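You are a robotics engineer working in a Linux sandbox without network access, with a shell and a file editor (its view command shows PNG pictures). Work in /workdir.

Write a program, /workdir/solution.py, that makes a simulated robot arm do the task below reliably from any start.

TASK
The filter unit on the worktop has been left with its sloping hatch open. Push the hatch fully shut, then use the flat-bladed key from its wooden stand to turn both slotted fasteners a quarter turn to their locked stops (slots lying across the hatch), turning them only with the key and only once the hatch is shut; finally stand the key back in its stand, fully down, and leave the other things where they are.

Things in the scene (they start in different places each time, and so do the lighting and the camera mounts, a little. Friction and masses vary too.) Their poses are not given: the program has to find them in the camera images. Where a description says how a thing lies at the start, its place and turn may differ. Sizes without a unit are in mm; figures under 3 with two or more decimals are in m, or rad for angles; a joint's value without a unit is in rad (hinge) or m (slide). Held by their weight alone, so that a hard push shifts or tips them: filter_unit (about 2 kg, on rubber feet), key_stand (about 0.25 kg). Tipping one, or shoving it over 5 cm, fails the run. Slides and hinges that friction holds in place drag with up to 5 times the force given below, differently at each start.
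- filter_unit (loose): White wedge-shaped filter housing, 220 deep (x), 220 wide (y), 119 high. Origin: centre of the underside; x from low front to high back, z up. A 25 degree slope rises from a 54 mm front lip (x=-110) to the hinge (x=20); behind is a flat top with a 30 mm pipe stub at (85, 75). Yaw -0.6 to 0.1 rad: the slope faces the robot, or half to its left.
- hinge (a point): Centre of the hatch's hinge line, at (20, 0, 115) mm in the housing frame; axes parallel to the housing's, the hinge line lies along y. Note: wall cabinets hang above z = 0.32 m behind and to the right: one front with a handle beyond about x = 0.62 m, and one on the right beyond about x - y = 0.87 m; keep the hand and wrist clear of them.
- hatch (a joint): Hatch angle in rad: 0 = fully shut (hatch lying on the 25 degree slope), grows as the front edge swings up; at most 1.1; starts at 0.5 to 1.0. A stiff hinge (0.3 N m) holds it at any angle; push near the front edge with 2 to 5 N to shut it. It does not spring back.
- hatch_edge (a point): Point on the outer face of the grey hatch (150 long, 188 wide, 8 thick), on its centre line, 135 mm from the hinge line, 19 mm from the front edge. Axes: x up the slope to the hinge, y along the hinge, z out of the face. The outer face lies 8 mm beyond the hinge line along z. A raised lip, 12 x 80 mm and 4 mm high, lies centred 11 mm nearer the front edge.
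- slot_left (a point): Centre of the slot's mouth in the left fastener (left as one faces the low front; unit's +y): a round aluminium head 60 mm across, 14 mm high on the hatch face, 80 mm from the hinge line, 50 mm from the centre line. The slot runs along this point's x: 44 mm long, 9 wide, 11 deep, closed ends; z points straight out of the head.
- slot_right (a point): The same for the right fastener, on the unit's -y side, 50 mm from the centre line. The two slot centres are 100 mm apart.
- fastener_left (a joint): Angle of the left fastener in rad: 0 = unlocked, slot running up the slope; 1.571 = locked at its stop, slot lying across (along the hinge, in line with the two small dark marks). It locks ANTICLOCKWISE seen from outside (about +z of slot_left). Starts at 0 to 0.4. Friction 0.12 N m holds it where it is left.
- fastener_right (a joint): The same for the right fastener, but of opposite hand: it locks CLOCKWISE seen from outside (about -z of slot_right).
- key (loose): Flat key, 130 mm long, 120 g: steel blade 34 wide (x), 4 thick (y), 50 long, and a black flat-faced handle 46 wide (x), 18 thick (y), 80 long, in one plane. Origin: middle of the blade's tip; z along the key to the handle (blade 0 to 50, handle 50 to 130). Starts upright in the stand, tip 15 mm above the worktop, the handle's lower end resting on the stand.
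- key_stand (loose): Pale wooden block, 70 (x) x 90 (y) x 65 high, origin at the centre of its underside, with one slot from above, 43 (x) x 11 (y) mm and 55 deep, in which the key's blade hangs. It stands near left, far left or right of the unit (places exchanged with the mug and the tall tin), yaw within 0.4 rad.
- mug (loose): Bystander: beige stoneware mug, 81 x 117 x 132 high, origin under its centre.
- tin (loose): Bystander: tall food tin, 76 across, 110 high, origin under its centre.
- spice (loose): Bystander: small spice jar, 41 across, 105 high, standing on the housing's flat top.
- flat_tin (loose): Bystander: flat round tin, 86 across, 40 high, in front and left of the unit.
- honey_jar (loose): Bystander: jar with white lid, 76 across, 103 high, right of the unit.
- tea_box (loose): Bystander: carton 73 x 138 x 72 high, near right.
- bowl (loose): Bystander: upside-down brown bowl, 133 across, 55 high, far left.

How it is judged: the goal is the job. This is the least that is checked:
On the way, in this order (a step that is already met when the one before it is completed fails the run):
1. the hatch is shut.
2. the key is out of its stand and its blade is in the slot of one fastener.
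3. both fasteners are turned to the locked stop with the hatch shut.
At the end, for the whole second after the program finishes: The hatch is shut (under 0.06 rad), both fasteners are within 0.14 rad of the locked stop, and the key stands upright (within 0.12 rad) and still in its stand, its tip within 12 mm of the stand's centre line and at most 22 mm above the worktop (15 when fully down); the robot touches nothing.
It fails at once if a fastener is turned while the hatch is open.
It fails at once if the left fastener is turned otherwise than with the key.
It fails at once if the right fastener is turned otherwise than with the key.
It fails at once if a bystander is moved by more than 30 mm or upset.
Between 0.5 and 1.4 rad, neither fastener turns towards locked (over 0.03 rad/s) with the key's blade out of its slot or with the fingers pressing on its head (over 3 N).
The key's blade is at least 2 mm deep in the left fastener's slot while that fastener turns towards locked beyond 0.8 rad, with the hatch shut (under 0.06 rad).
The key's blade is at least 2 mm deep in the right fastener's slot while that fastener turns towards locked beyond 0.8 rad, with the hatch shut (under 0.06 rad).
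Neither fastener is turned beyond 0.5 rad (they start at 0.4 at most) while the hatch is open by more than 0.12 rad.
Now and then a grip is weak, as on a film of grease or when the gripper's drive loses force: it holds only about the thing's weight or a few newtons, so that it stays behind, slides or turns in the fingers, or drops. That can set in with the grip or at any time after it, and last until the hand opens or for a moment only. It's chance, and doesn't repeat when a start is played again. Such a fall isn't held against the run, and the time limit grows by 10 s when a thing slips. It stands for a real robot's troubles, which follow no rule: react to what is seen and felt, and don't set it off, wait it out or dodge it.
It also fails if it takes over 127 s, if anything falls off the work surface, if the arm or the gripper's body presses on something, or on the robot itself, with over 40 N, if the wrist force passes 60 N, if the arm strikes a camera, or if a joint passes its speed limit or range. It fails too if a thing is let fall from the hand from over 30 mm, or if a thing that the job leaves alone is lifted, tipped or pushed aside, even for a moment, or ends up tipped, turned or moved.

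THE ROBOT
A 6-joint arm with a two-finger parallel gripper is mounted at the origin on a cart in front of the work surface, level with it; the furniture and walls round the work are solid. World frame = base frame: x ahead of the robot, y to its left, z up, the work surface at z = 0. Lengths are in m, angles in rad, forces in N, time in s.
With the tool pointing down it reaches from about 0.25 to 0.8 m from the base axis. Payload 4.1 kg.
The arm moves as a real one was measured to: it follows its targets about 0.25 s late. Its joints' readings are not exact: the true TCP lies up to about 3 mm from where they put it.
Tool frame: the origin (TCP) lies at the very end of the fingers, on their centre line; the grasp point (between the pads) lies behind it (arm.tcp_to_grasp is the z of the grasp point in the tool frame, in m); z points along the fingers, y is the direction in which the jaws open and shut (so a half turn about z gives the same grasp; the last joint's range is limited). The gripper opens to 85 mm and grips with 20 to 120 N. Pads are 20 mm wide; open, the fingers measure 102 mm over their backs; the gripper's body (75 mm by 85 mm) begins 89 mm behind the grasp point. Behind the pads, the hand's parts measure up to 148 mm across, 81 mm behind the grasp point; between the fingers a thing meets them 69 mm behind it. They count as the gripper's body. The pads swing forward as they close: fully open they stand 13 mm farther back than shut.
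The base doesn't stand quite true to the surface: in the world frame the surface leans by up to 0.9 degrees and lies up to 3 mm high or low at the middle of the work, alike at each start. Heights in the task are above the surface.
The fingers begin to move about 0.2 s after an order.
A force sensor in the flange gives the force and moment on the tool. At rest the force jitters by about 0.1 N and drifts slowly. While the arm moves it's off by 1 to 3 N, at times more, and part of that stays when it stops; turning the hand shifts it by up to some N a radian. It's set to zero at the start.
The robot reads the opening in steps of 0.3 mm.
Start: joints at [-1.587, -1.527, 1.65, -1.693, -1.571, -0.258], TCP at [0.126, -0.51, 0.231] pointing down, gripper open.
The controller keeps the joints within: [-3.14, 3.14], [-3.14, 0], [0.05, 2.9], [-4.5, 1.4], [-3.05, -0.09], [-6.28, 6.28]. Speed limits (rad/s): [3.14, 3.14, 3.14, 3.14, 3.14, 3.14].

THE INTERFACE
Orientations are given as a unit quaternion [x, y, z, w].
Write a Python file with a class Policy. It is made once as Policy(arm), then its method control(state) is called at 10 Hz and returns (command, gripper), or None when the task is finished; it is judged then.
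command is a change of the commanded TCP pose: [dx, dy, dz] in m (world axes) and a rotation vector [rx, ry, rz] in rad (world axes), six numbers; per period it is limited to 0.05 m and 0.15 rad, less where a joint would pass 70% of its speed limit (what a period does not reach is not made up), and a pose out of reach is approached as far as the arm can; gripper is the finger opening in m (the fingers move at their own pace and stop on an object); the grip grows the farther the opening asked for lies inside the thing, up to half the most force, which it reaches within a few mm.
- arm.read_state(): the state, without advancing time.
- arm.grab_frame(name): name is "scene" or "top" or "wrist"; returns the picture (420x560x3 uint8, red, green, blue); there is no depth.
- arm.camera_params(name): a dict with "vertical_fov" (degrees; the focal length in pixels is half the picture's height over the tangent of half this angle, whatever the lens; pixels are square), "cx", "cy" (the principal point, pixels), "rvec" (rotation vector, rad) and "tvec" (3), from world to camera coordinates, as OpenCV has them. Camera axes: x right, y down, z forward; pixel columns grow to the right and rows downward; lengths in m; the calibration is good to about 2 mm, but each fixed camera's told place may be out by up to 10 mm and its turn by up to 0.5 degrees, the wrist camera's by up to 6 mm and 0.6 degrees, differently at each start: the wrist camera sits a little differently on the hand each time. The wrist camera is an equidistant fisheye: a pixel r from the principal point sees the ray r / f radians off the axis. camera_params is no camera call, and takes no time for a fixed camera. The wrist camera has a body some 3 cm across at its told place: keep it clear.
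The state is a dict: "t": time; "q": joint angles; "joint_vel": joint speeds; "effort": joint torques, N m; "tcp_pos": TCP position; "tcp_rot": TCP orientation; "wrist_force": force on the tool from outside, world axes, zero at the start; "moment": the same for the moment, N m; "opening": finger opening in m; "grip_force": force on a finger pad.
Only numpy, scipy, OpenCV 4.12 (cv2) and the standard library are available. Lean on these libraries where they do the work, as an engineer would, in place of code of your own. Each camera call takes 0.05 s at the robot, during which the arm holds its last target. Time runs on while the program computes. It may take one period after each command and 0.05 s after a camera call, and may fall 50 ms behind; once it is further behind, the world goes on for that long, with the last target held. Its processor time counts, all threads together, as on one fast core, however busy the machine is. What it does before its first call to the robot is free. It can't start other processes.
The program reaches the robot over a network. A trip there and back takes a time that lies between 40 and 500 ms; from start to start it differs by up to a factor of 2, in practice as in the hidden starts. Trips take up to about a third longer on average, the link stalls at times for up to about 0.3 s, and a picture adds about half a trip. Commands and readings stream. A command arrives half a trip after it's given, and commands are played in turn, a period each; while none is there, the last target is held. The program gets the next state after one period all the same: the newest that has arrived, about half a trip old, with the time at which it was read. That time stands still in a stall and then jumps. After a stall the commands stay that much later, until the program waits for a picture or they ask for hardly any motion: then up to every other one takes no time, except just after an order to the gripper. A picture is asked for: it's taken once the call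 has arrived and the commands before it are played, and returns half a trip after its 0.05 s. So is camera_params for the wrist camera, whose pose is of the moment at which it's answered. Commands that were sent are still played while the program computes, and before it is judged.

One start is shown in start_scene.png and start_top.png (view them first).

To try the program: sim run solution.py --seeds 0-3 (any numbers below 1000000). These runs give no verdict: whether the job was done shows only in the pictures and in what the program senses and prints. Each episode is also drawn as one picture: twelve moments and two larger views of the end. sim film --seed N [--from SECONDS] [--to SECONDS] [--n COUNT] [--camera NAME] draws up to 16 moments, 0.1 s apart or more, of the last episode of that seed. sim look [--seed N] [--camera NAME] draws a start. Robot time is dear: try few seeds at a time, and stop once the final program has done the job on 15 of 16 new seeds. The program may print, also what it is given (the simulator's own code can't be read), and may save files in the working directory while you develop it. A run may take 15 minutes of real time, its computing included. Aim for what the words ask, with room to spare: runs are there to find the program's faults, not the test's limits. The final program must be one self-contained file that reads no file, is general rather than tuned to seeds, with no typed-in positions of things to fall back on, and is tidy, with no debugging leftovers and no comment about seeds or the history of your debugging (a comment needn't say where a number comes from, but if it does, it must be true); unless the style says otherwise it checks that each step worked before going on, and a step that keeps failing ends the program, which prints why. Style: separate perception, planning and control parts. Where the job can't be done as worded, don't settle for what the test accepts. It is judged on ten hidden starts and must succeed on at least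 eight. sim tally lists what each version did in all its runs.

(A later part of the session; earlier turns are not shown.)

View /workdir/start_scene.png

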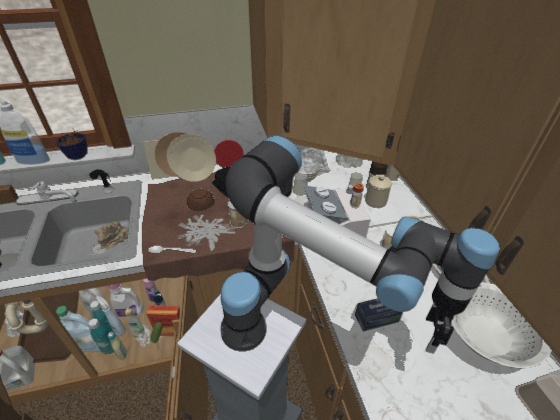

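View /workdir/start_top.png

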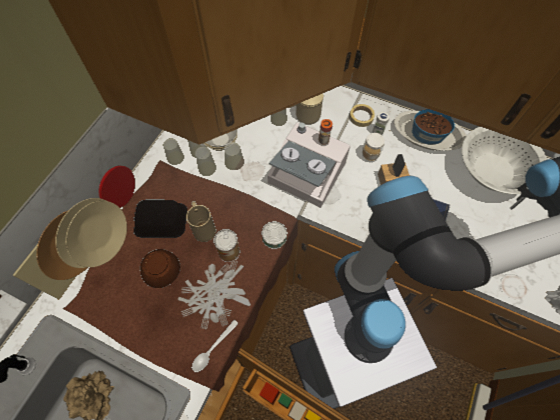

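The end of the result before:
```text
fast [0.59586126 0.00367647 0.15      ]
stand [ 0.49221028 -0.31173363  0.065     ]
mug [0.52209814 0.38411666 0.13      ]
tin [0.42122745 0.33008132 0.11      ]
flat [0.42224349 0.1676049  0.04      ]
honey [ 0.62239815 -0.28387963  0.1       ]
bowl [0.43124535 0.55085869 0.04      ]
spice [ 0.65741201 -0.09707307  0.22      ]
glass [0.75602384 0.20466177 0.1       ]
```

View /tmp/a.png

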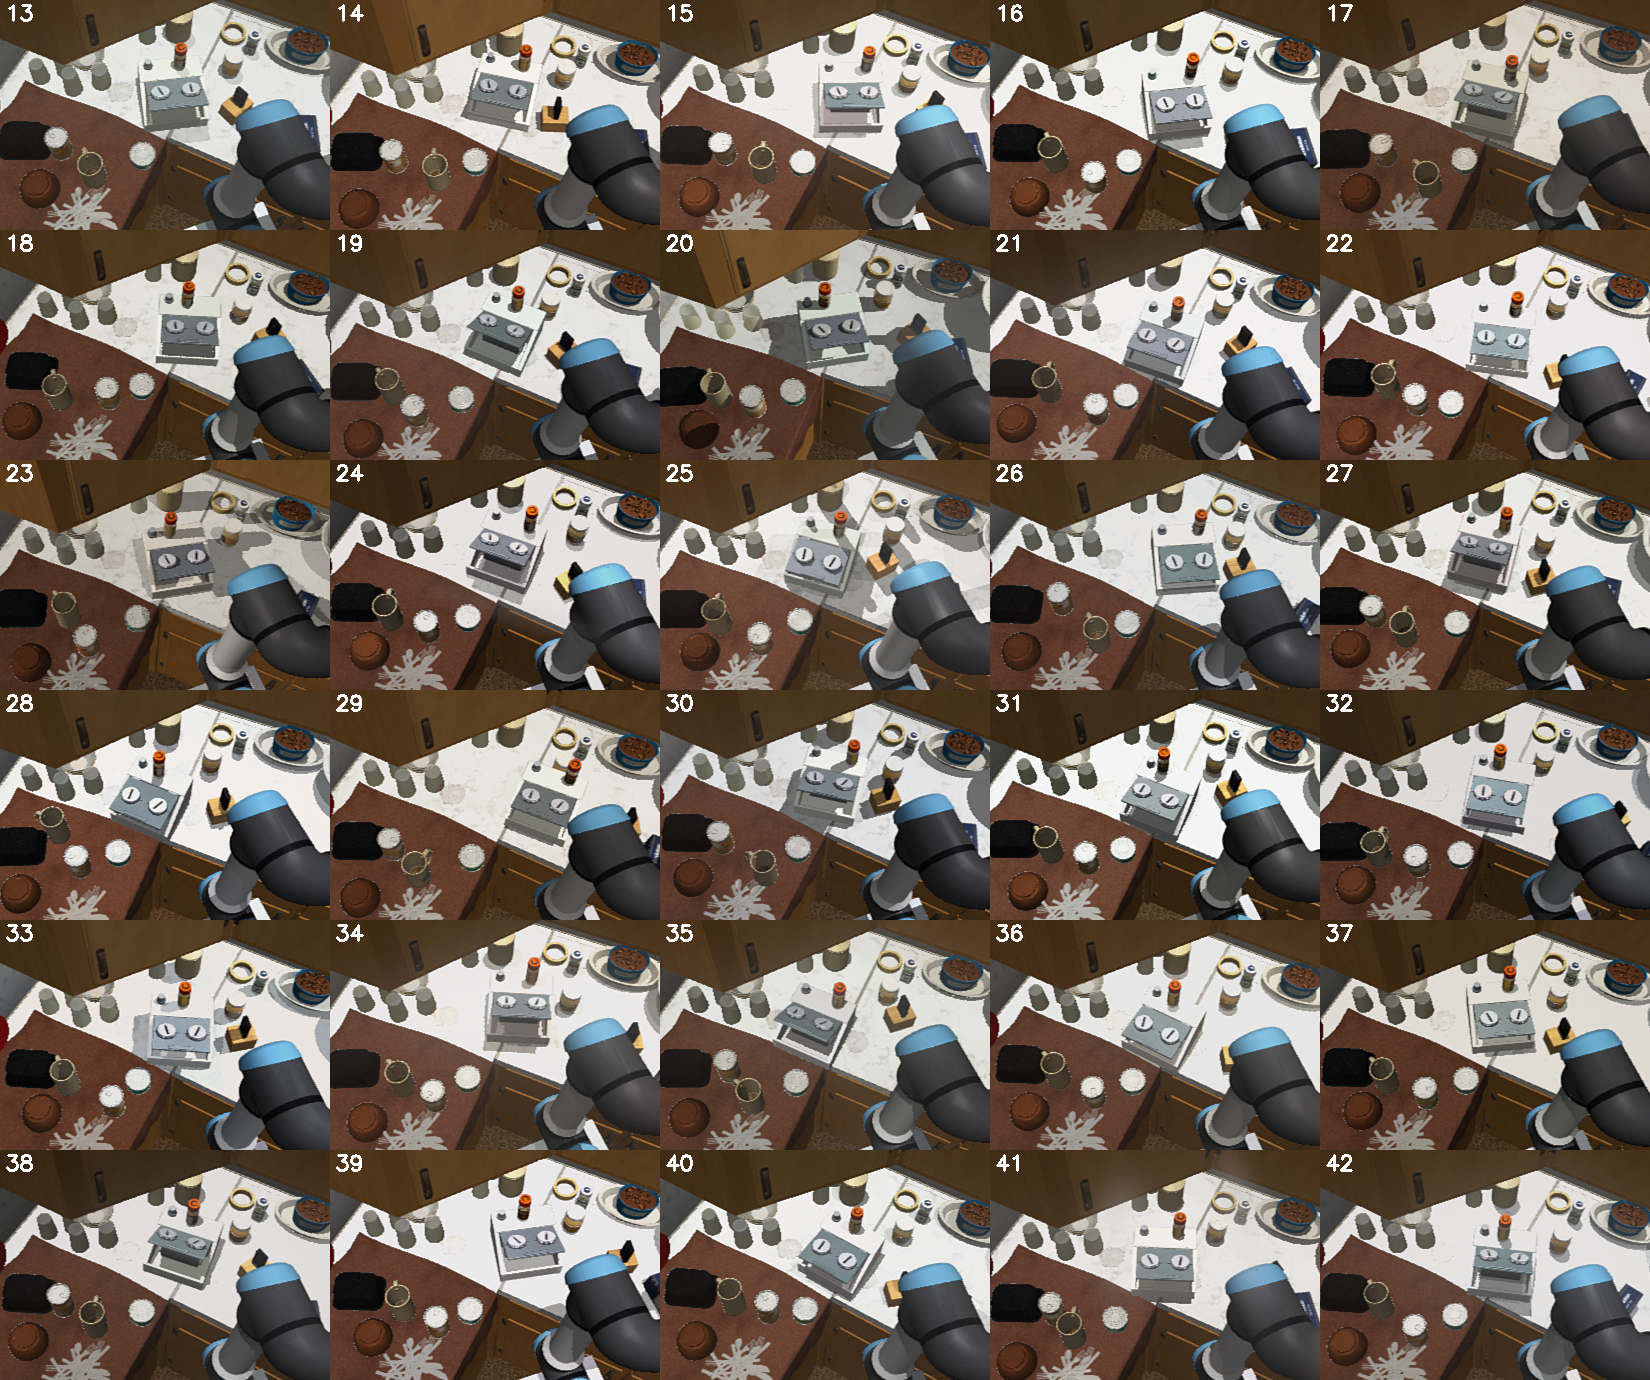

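```bash
cd /workdir; python3 -c "
import numpy as np
np.set_printoptions(precision=3,suppress=True)
C=np.array([-0.1052,0.3509,1.3002]);R=np.array([[-0.335,-0.8363,0.434],[-0.9422,0.2937,-0.1613],[0.0074,-0.463,-0.8863]]);f=210/np.tan(np.radians(27.014))
for n,u,v,z in [('c',195,141,.32),('c',352,81,.32),('c',450,113,.32),('c',559,150,.32)]:
  d=R@[(u-278)/f,(v-206.5)/f,1];p=C+d*(z-C[2])/d[2];print(n,p,p[0]-p[1])
"
cat > dev/p1.py <<'E'
import numpy as np, cv2, pickle, time
from scipy.spatial.transform import Rotation as R
np.set_printoptions(precision=4,suppress=True)
def ori(head,lean,spin):
    return R.from_euler('z',head)*R.from_euler('y',-np.radians(lean))*R.from_euler('x',np.pi)*R.from_euler('z',np.radians(spin))
class Policy:
    def __init__(s,arm):
        s.arm=arm; s.st=arm.read_state(); s.p=s.st['tcp_pos'].copy(); s.r=R.from_quat(s.st['tcp_rot']); s.g=.085; s.gen=s.run(); s.D=[]; s.log=[]
    def move(s,p,r):
        p=np.array(p);d=p-s.p; w=(r*s.r.inv()).as_rotvec()
        n=int(max(np.linalg.norm(d)/.035,np.linalg.norm(w)/.13)*1.57)+3
        u=np.diff((1-np.cos(np.linspace(0,np.pi,n+1)))/2)
        for k in u:
            s.p=s.p+d*k
            yield np.r_[d*k,w*k]
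        s.p=p;s.r=r
        for i in range(7): yield np.zeros(6)
    def snap(s,n):
        im=s.arm.grab_frame(n); s.D.append(dict(name=n,im=im,par=s.arm.camera_params(n),st=s.st))
        print(n,round(s.st['t'],2),s.st['tcp_pos']-s.p,(R.from_quat(s.st['tcp_rot'])*s.r.inv()).as_rotvec(),s.st['q'],s.st['wrist_force'],s.st['moment'],s.st['opening'])
    def run(s):
        s.snap('top');s.snap('wrist')
        yield from s.move((.33,-.27,.28),ori(-.4,25,0)); s.snap('wrist')
        yield from s.move((.44,-.03,.28),ori(-.2,35,0)); s.snap('wrist'); s.snap('top');s.snap('scene')
        yield from s.move((.54,-.03,.27),ori(-.2,25,-175)); s.snap('wrist')
        s.g=.018
        yield from s.move((.46,-.27,.24),ori(-.1,15,-180)); s.snap('wrist')
        pickle.dump((s.D,s.log),open('data/g_%d.pkl'%(int(abs(s.D[0]['par']['tvec'][0])*1e6)),'wb'))
    def control(s,st):
        s.st=st
        c=next(s.gen,None)
        s.log.append((st,s.p.copy()))
        return None if c is None else (c,s.g)
E
time sim run dev/p1.py --seeds 0-0; ls data/*.pkl
```

```text
c [0.659 0.329 0.32 ] 0.3296319435030089
c [ 0.723 -0.203  0.32 ] 0.925694538828031
c [ 0.504 -0.432  0.32 ] 0.936342693431418
c [ 0.279 -0.661  0.32 ] 0.9397907118735991
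seed 0: ran (17.24 s)
  peaks (forces smoothed over 0.04 s; joint_speed as a share of its limit): {'wrist_N': 0.63, 'joint_speed': 0.37}
  printed:
    top 0.0 [0. 0. 0.] [0. 0. 0.] [-1.5871 -1.5271  1.6496 -1.6932 -1.5708 -0.2581] [0. 0. 0.] [-0.     -0.0004  0.0002] 0.08554199999999999
    wrist 0.0 [0. 0. 0.] [0. 0. 0.] [-1.5871 -1.5271  1.6496 -1.6932 -1.5708 -0.2581] [0. 0. 0.] [-0.     -0.0004  0.0002] 0.08554199999999999
    wrist 3.28 [-0.0008 -0.0011 -0.0002] [ 0.0015  0.0013 -0.004 ] [-1.2664 -2.1007  2.0979 -1.8607 -1.2448 -0.8138] [-7.9459 -3.0658 -3.7003] [ 0.1911  0.954  -0.0412] 0.084906
    wrist 6.16 [-0.0004 -0.001  -0.    ] [ 0.0002  0.0009 -0.0007] [-0.5112 -2.1809  2.2674 -2.2444 -1.3949 -0.2572] [-8.085  -4.0007 -5.5278] [ 0.0655  1.2954 -0.0623] 0.084906
    top 6.16 [-0.0004 -0.001  -0.    ] [ 0.0002  0.0009 -0.0007] [-0.5112 -2.1809  2.2674 -2.2444 -1.3949 -0.2572] [-8.085  -4.0007 -5.5278] [ 0.0655  1.2954 -0.0623] 0.084906
    scene 6.16 [-0.0004 -0.001  -0.    ] [ 0.0002  0.0009 -0.0007] [-0.5112 -2.1809  2.2674 -2.2444 -1.3949 -0.2572] [-8.085  -4.0007 -5.5278] [ 0.0655  1.2954 -0.0623] 0.084906
    wrist 12.22 [-0.0001 -0.      0.    ] [ 0.0013 -0.0002 -0.0022] [-0.3413 -1.7757  1.9589 -2.1864 -1.511  -3.18  ] [  4.8307 -16.0085   3.4285] [-0.4317  0.509  -0.103 ] 0.084906
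    wrist 15.07 [0.0004 0.0009 0.0001] [-0.     -0.0006 -0.0009] [-0.8956 -1.6719  1.8417 -1.9266 -1.3845 -3.9189] [  6.4181 -14.4603   2.4007] [-0.4908  0.2134 -0.0242] 0.018126
seed 0 drawn, picture: /workdir/pics/film_3_0.png
1 run
data/g_285782.pkl

real	0m24.369s
user	0m0.011s
sys	0m0.014s
```

```bash
cd /workdir; python3 -c "
import cv2,numpy as np,pickle
D,L=pickle.load(open('data/g_285782.pkl','rb'))
c=[cv2.resize(d['im'][...,::-1],None,fx=1.6,fy=1.6,interpolation=cv2.INTER_CUBIC) for d in D[2:]]
cv2.imwrite('/tmp/a.png',np.vstack([np.hstack(c[i:i+2]) for i in (0,2,4)]))
np.set_printoptions(precision=4,suppress=True)
for s,p in L[:60]: print(round(s['t'],2),p,s['tcp_pos']-p,s['wrist_force'].round(1),s['moment'].round(2))
"
```

View /tmp/a.png

```text
0.0 [ 0.1274 -0.5077  0.2316] [-0.0017 -0.002  -0.0004] [0. 0. 0.] [-0. -0.  0.]
1.0 [ 0.1326 -0.5016  0.2328] [-0.0069 -0.0081 -0.0016] [ 0.1 -0.  -0.2] [0.01 0.   0.01]
1.09 [ 0.141  -0.4918  0.2348] [-0.0153 -0.018  -0.0037] [0.1 0.2 0.1] [ 0. -0. -0.]
1.24 [ 0.1524 -0.4784  0.2375] [-0.0267 -0.0313 -0.0064] [-0.1  0.1 -0. ] [-0.01  0.   -0.  ]
1.33 [ 0.1663 -0.4621  0.2409] [-0.0403 -0.0473 -0.0097] [-0.4 -0.   0.1] [-0.02  0.02 -0.  ]
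1.42 [ 0.1823 -0.4433  0.2447] [-0.0554 -0.065  -0.0133] [-0.6  0.2 -0.6] [-0.03  0.04  0.  ]
1.51 [ 0.1999 -0.4227  0.2489] [-0.0702 -0.0824 -0.0168] [-0.1 -0.1 -0.6] [-0.04  0.06 -0.  ]
1.62 [ 0.2184 -0.4009  0.2533] [-0.0821 -0.0965 -0.0196] [-0.8  0.   0.2] [-0.03  0.08  0.  ]
1.7 [ 0.2373 -0.3788  0.2578] [-0.0946 -0.1113 -0.0225] [-1.6 -0.7 -0.7] [-0.03  0.14 -0.02]
1.84 [ 0.2558 -0.3571  0.2623] [-0.097  -0.1145 -0.0229] [-2.2 -0.3 -1. ] [ 0.04  0.2  -0.  ]
1.9 [ 0.2734 -0.3364  0.2665] [-0.1066 -0.1259 -0.0251] [-1.7 -0.6 -0.9] [ 0.05  0.21 -0.02]
2.0 [ 0.2894 -0.3176  0.2703] [-0.1072 -0.1269 -0.0251] [-3.  -0.4 -1.2] [ 0.11  0.29 -0.  ]
2.12 [ 0.3033 -0.3013  0.2736] [-0.0998 -0.1186 -0.0232] [-4.4 -0.1 -1.7] [ 0.17  0.38 -0.01]
2.24 [ 0.3147 -0.288   0.2763] [-0.0901 -0.1075 -0.0209] [-3.9 -0.5 -1.5] [0.26 0.41 0.01]
2.31 [ 0.3231 -0.2781  0.2784] [-0.0873 -0.1042 -0.0203] [-4.5  0.2 -1.2] [ 0.24  0.48 -0.  ]
2.4 [ 0.3283 -0.272   0.2796] [-0.078  -0.0932 -0.0182] [-5.4 -0.6 -3.1] [ 0.23  0.59 -0.01]
2.53 [ 0.33 -0.27  0.28] [-0.0585 -0.0705 -0.0137] [-8.  -1.3 -2.2] [ 0.24  0.68 -0.02]
2.62 [ 0.33 -0.27  0.28] [-0.0459 -0.0556 -0.0108] [-6.4 -1.3 -3.2] [ 0.26  0.73 -0.01]
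2.73 [ 0.33 -0.27  0.28] [-0.0302 -0.037  -0.0071] [-6.4 -1.4 -4.4] [ 0.25  0.8  -0.02]
2.79 [ 0.33 -0.27  0.28] [-0.0234 -0.0289 -0.0056] [-6.7 -1.5 -3.9] [ 0.26  0.82 -0.01]
2.93 [ 0.33 -0.27  0.28] [-0.0109 -0.0136 -0.0026] [-6.7 -1.7 -3.7] [ 0.26  0.87 -0.01]
3.0 [ 0.33 -0.27  0.28] [-0.007  -0.0089 -0.0016] [-7.6 -3.3 -3.9] [ 0.24  0.91 -0.01]
3.12 [ 0.33 -0.27  0.28] [-0.0028 -0.0036 -0.0007] [-7.3 -2.7 -4.5] [ 0.21  0.94 -0.04]
3.23 [ 0.33 -0.27  0.28] [-0.0013 -0.0017 -0.0003] [-7.6 -3.4 -3.7] [ 0.19  0.95 -0.04]
3.28 [ 0.3314 -0.267   0.28  ] [-0.0022 -0.0041 -0.0002] [-7.9 -3.1 -3.7] [ 0.19  0.95 -0.04]
4.15 [ 0.3354 -0.2581  0.28  ] [-0.0054 -0.0119  0.    ] [-8.6 -2.7 -3.9] [ 0.18  0.98 -0.05]
4.22 [ 0.342  -0.2438  0.28  ] [-0.012  -0.0262  0.    ] [-8.2 -3.2 -4. ] [ 0.18  0.98 -0.04]
4.34 [ 0.3507 -0.2248  0.28  ] [-0.0207 -0.0452  0.    ] [-8.2 -3.  -3.9] [ 0.18  0.98 -0.04]
4.46 [ 0.3611 -0.2021  0.28  ] [-0.0311 -0.0678 -0.    ] [-8.1 -3.2 -3.8] [ 0.16  0.98 -0.06]
4.53 [ 0.3728 -0.1767  0.28  ] [-0.0423 -0.0922 -0.    ] [-8.2 -3.2 -4. ] [ 0.13  0.98 -0.08]
4.64 [ 0.385 -0.15   0.28 ] [-0.0525 -0.1148 -0.    ] [-7.9 -4.  -4.1] [ 0.1   1.02 -0.08]
4.73 [ 0.3972 -0.1233  0.28  ] [-0.0614 -0.1343 -0.    ] [-7.7 -4.1 -3.7] [ 0.1   1.02 -0.09]
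4.85 [ 0.4089 -0.0979  0.28  ] [-0.0659 -0.1449  0.    ] [-7.9 -4.7 -4.5] [ 0.09  1.04 -0.09]
4.91 [ 0.4193 -0.0752  0.28  ] [-0.0717 -0.1581  0.0001] [-7.4 -4.  -4.2] [ 0.1   1.05 -0.08]
5.06 [ 0.428  -0.0562  0.28  ] [-0.0659 -0.1468  0.0001] [-7.8 -4.5 -5. ] [ 0.1   1.06 -0.08]
5.15 [ 0.4346 -0.0419  0.28  ] [-0.0621 -0.1396 -0.    ] [-9.9 -4.3 -5.2] [ 0.11  1.1  -0.07]
5.24 [ 0.4386 -0.033   0.28  ] [-0.0554 -0.1257 -0.0001] [-7.7 -4.5 -4.7] [ 0.13  1.13 -0.05]
5.35 [ 0.44 -0.03  0.28] [-0.0441 -0.1014 -0.0003] [-7.7 -3.6 -3.5] [ 0.13  1.15 -0.05]
5.44 [ 0.44 -0.03  0.28] [-0.034  -0.0791 -0.0004] [-8.4 -4.  -4.3] [ 0.12  1.18 -0.05]
5.55 [ 0.44 -0.03  0.28] [-0.0232 -0.0549 -0.0004] [-7.9 -3.2 -3.7] [ 0.14  1.19 -0.02]
5.65 [ 0.44 -0.03  0.28] [-0.0148 -0.0358 -0.0003] [-8.5 -3.9 -4.5] [ 0.12  1.22 -0.03]
5.72 [ 0.44 -0.03  0.28] [-0.0104 -0.0254 -0.0003] [-7.2 -4.3 -5. ] [ 0.12  1.22 -0.03]
5.85 [ 0.44 -0.03  0.28] [-0.0044 -0.0109 -0.0002] [-7.7 -3.9 -5.5] [ 0.12  1.26 -0.02]
5.95 [ 0.44 -0.03  0.28] [-0.0021 -0.0052 -0.0001] [-7.3 -4.5 -5.3] [ 0.07  1.28 -0.05]
6.05 [ 0.44 -0.03  0.28] [-0.001  -0.0024 -0.0001] [-8.2 -4.3 -5.2] [ 0.07  1.29 -0.05]
6.16 [ 0.4402 -0.03    0.28  ] [-0.0006 -0.001  -0.    ] [-8.1 -4.  -5.5] [ 0.07  1.3  -0.06]
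7.75 [ 0.4406 -0.03    0.2799] [-0.0006 -0.      0.0001] [-8.  -4.2 -5.7] [ 0.05  1.28 -0.07]
7.84 [ 0.4415 -0.03    0.2799] [-0.0014 -0.      0.0002] [-7.8 -4.3 -5.5] [ 0.05  1.29 -0.06]
7.93 [ 0.4426 -0.03    0.2797] [-0.0026  0.      0.0003] [-7.7 -4.2 -5.6] [ 0.05  1.29 -0.07]
8.05 [ 0.444  -0.03    0.2796] [-0.004  -0.      0.0004] [-7.7 -3.9 -5.7] [ 0.05  1.29 -0.06]
8.16 [ 0.4457 -0.03    0.2794] [-0.0056 -0.      0.0006] [-7.9 -4.3 -5.5] [ 0.05  1.28 -0.06]
8.24 [ 0.4477 -0.03    0.2792] [-0.0074 -0.      0.0008] [-8.3 -4.5 -5. ] [ 0.04  1.29 -0.07]
8.32 [ 0.45  -0.03   0.279] [-0.0094 -0.      0.0009] [-8.4 -4.4 -4.9] [ 0.04  1.3  -0.07]
8.44 [ 0.4526 -0.03    0.2787] [-0.0111  0.      0.0011] [-9.  -4.8 -5.2] [ 0.03  1.31 -0.08]
8.54 [ 0.4554 -0.03    0.2785] [-0.0129  0.      0.0013] [-8.3 -4.6 -5.4] [ 0.03  1.31 -0.06]
8.65 [ 0.4584 -0.03    0.2782] [-0.0144  0.      0.0015] [-8.9 -6.2 -5.7] [-0.    1.31 -0.08]
8.75 [ 0.4616 -0.03    0.2778] [-0.016   0.      0.0016] [-8.6 -5.4 -5.7] [-0.03  1.32 -0.08]
8.86 [ 0.465  -0.03    0.2775] [-0.0173  0.      0.0017] [-9.5 -6.4 -6. ] [-0.05  1.33 -0.09]
8.96 [ 0.4686 -0.03    0.2771] [-0.0187  0.      0.0019] [-9.9 -7.8 -5.6] [-0.1   1.35 -0.09]
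9.03 [ 0.4723 -0.03    0.2768] [-0.0205  0.      0.0021] [-9.8 -8.3 -4.9] [-0.13  1.35 -0.1 ]
```

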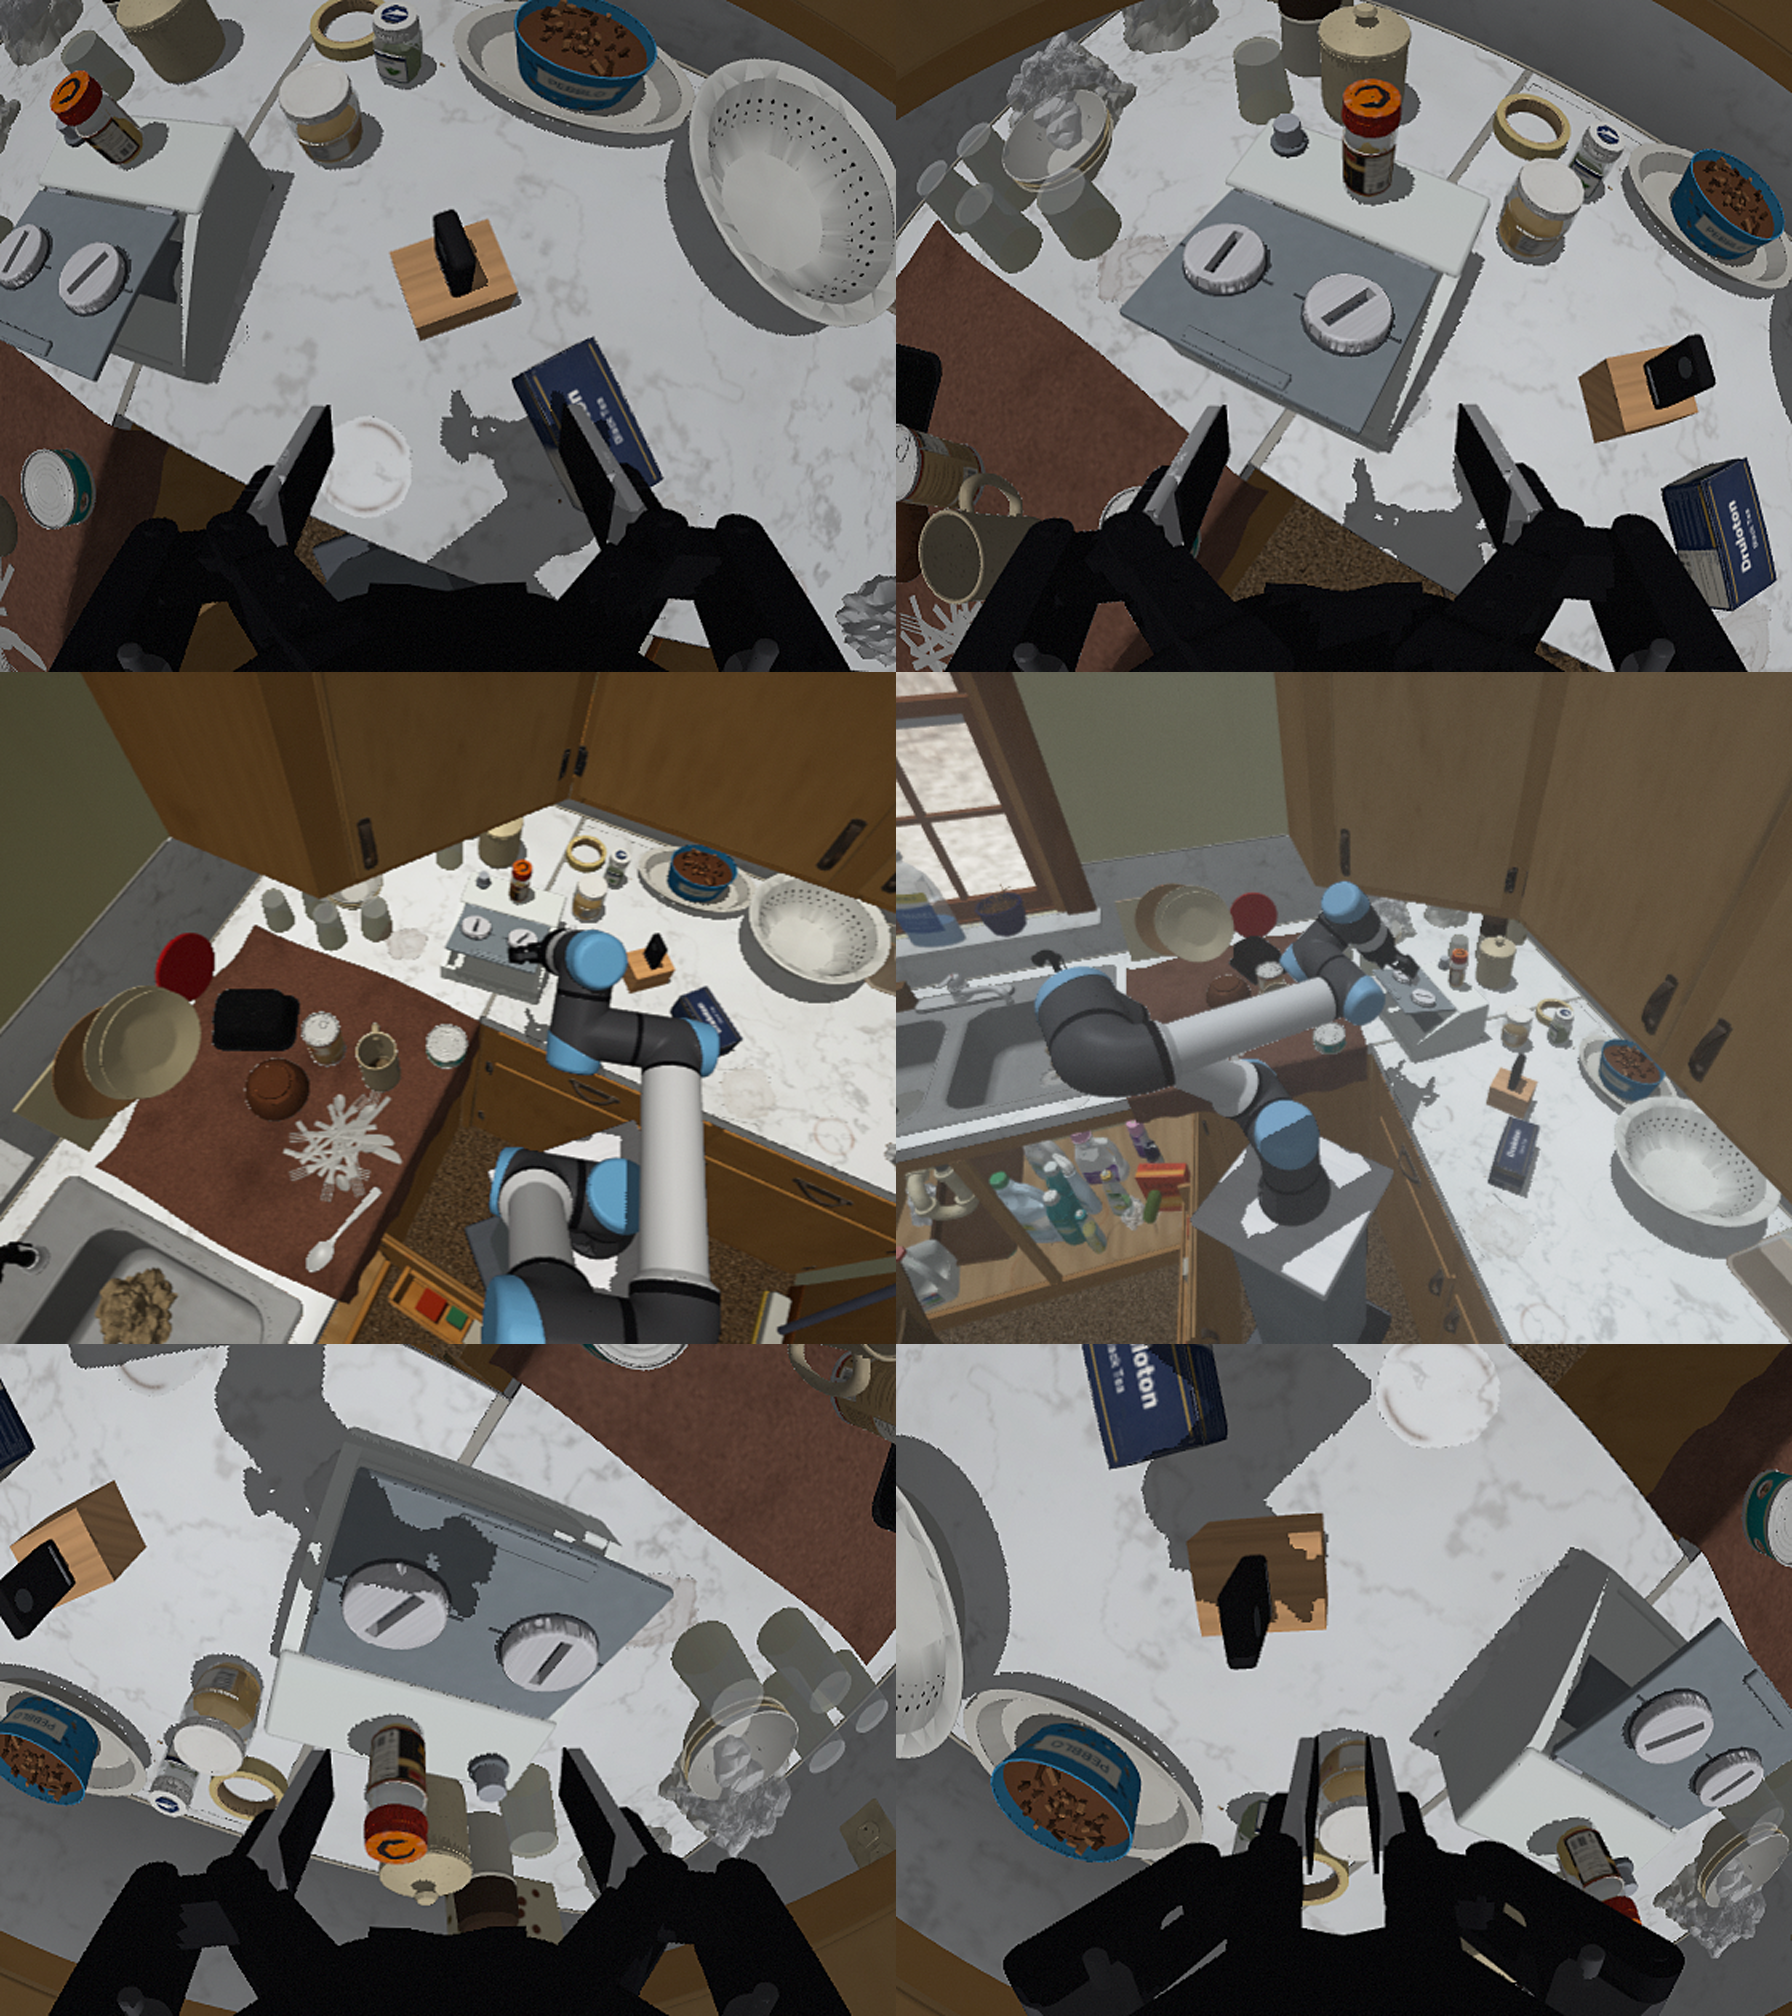

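```bash
cd /workdir; mv data/g_285782.pkl data/s0.pkl; for s in 7 20 28 35; do sim run dev/p1.py --seeds $s-$s | head -2; mv data/g_*.pkl data/s$s.pkl; done; python3 -c "
import cv2,numpy as np,pickle
rows=[]
for s in (7,20,28,35):
  D,L=pickle.load(open(f'data/s{s}.pkl','rb'))
  rows.append(np.hstack([D[i]['im'][...,::-1] for i in (2,3,6,7)]))
cv2.imwrite('/tmp/a.png',np.vstack(rows))
D,L=pickle.load(open('data/s0.pkl','rb'))
z=lambda i,x,y:cv2.resize((255*(D[i]['im'][y:y+140,x:x+180,::-1]/255)**.6).astype('u1'),None,fx=5,fy=5,interpolation=cv2.INTER_CUBIC)
cv2.imwrite('/tmp/b.png',np.vstack([np.hstack([z(3,150,125),z(6,200,110)]),np.hstack([z(3,380,180),z(7,190,230)])]))
"
```

View /tmp/a.png

View /tmp/b.png

```text
seed 7: ran (18.7 s)
  peaks (forces smoothed over 0.04 s; joint_speed as a share of its limit): {'wrist_N': 0.66, 'joint_speed': 0.37}
seed 20: ran (17.33 s)
  peaks (forces smoothed over 0.04 s; joint_speed as a share of its limit): {'wrist_N': 1.11, 'joint_speed': 0.37}
seed 28: ran (17.02 s)
  peaks (forces smoothed over 0.04 s; joint_speed as a share of its limit): {'wrist_N': 0.67, 'joint_speed': 0.37}
seed 35: ran (19.23 s)
  peaks (forces smoothed over 0.04 s; joint_speed as a share of its limit): {'wrist_N': 0.67, 'joint_speed': 0.37}
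```

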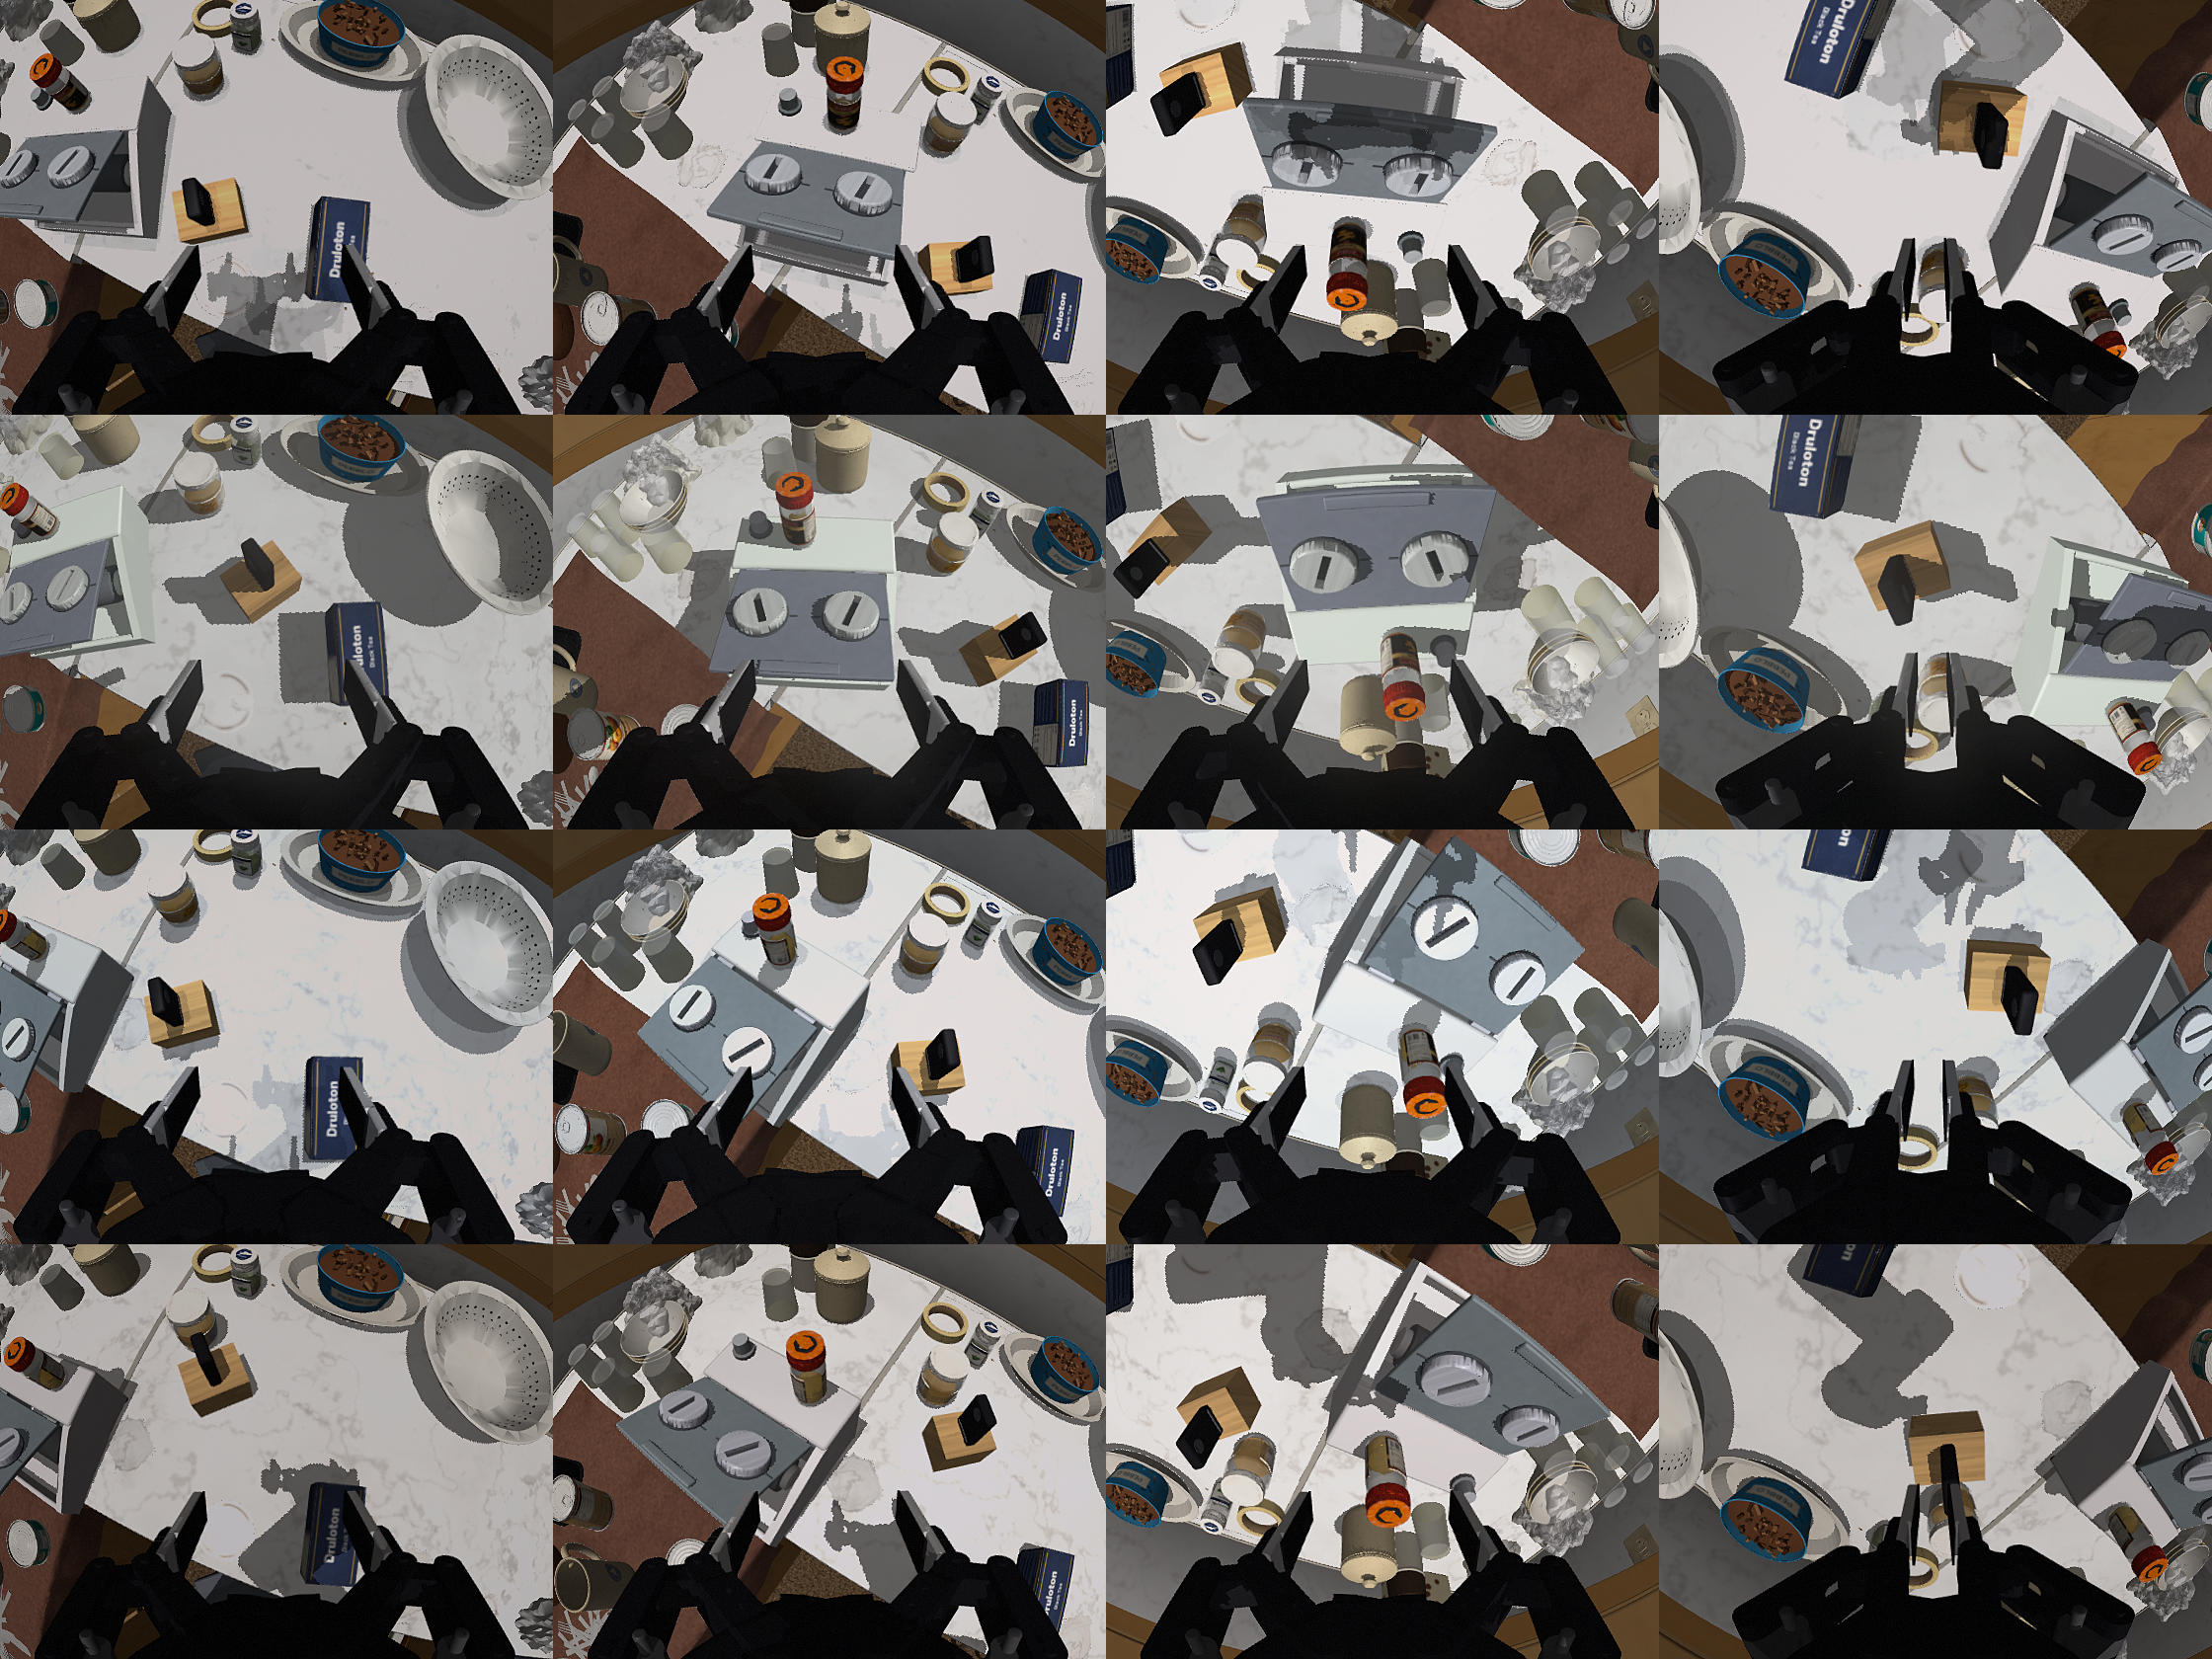

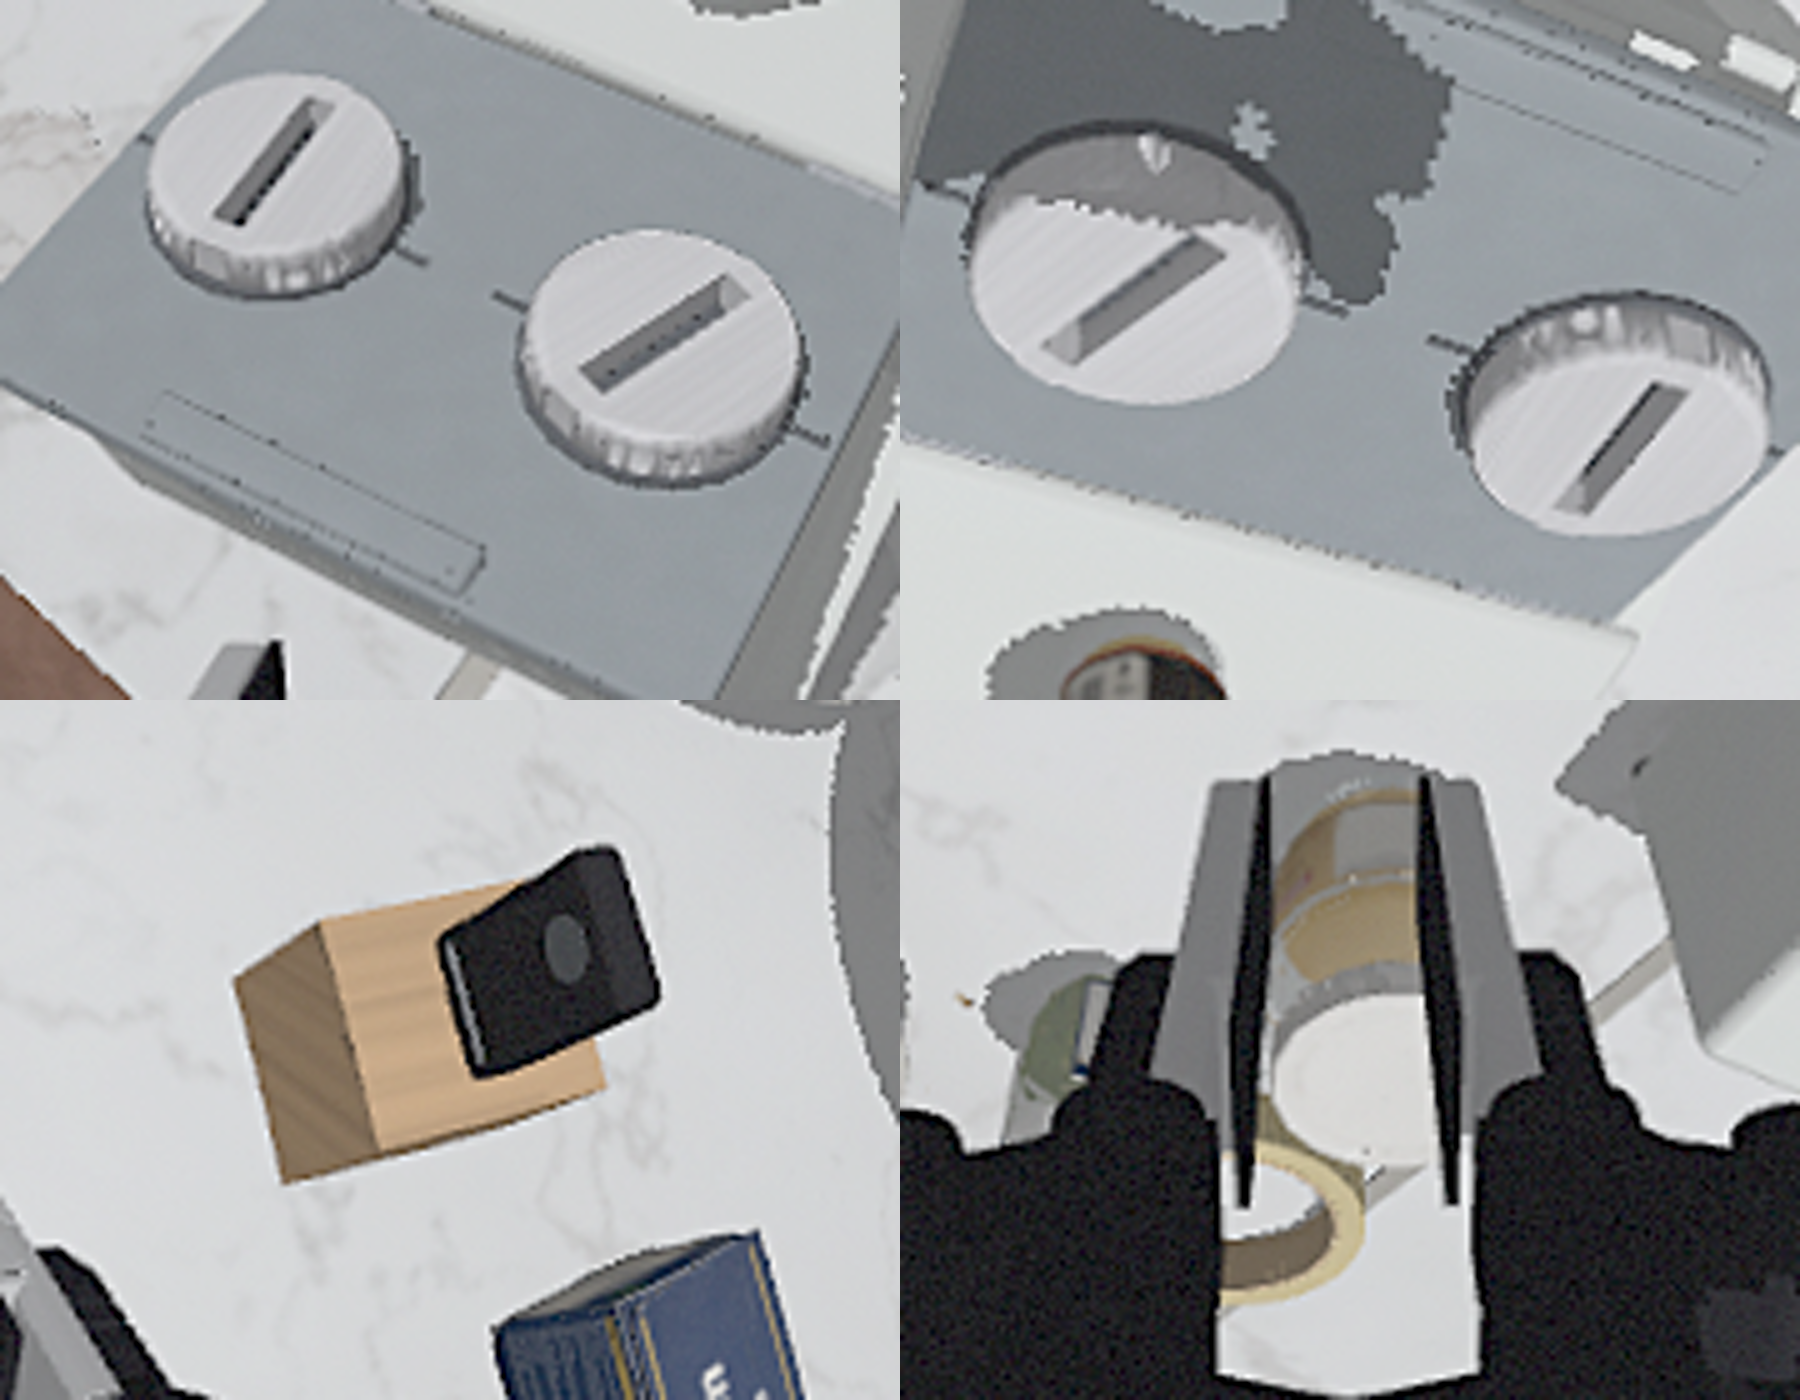

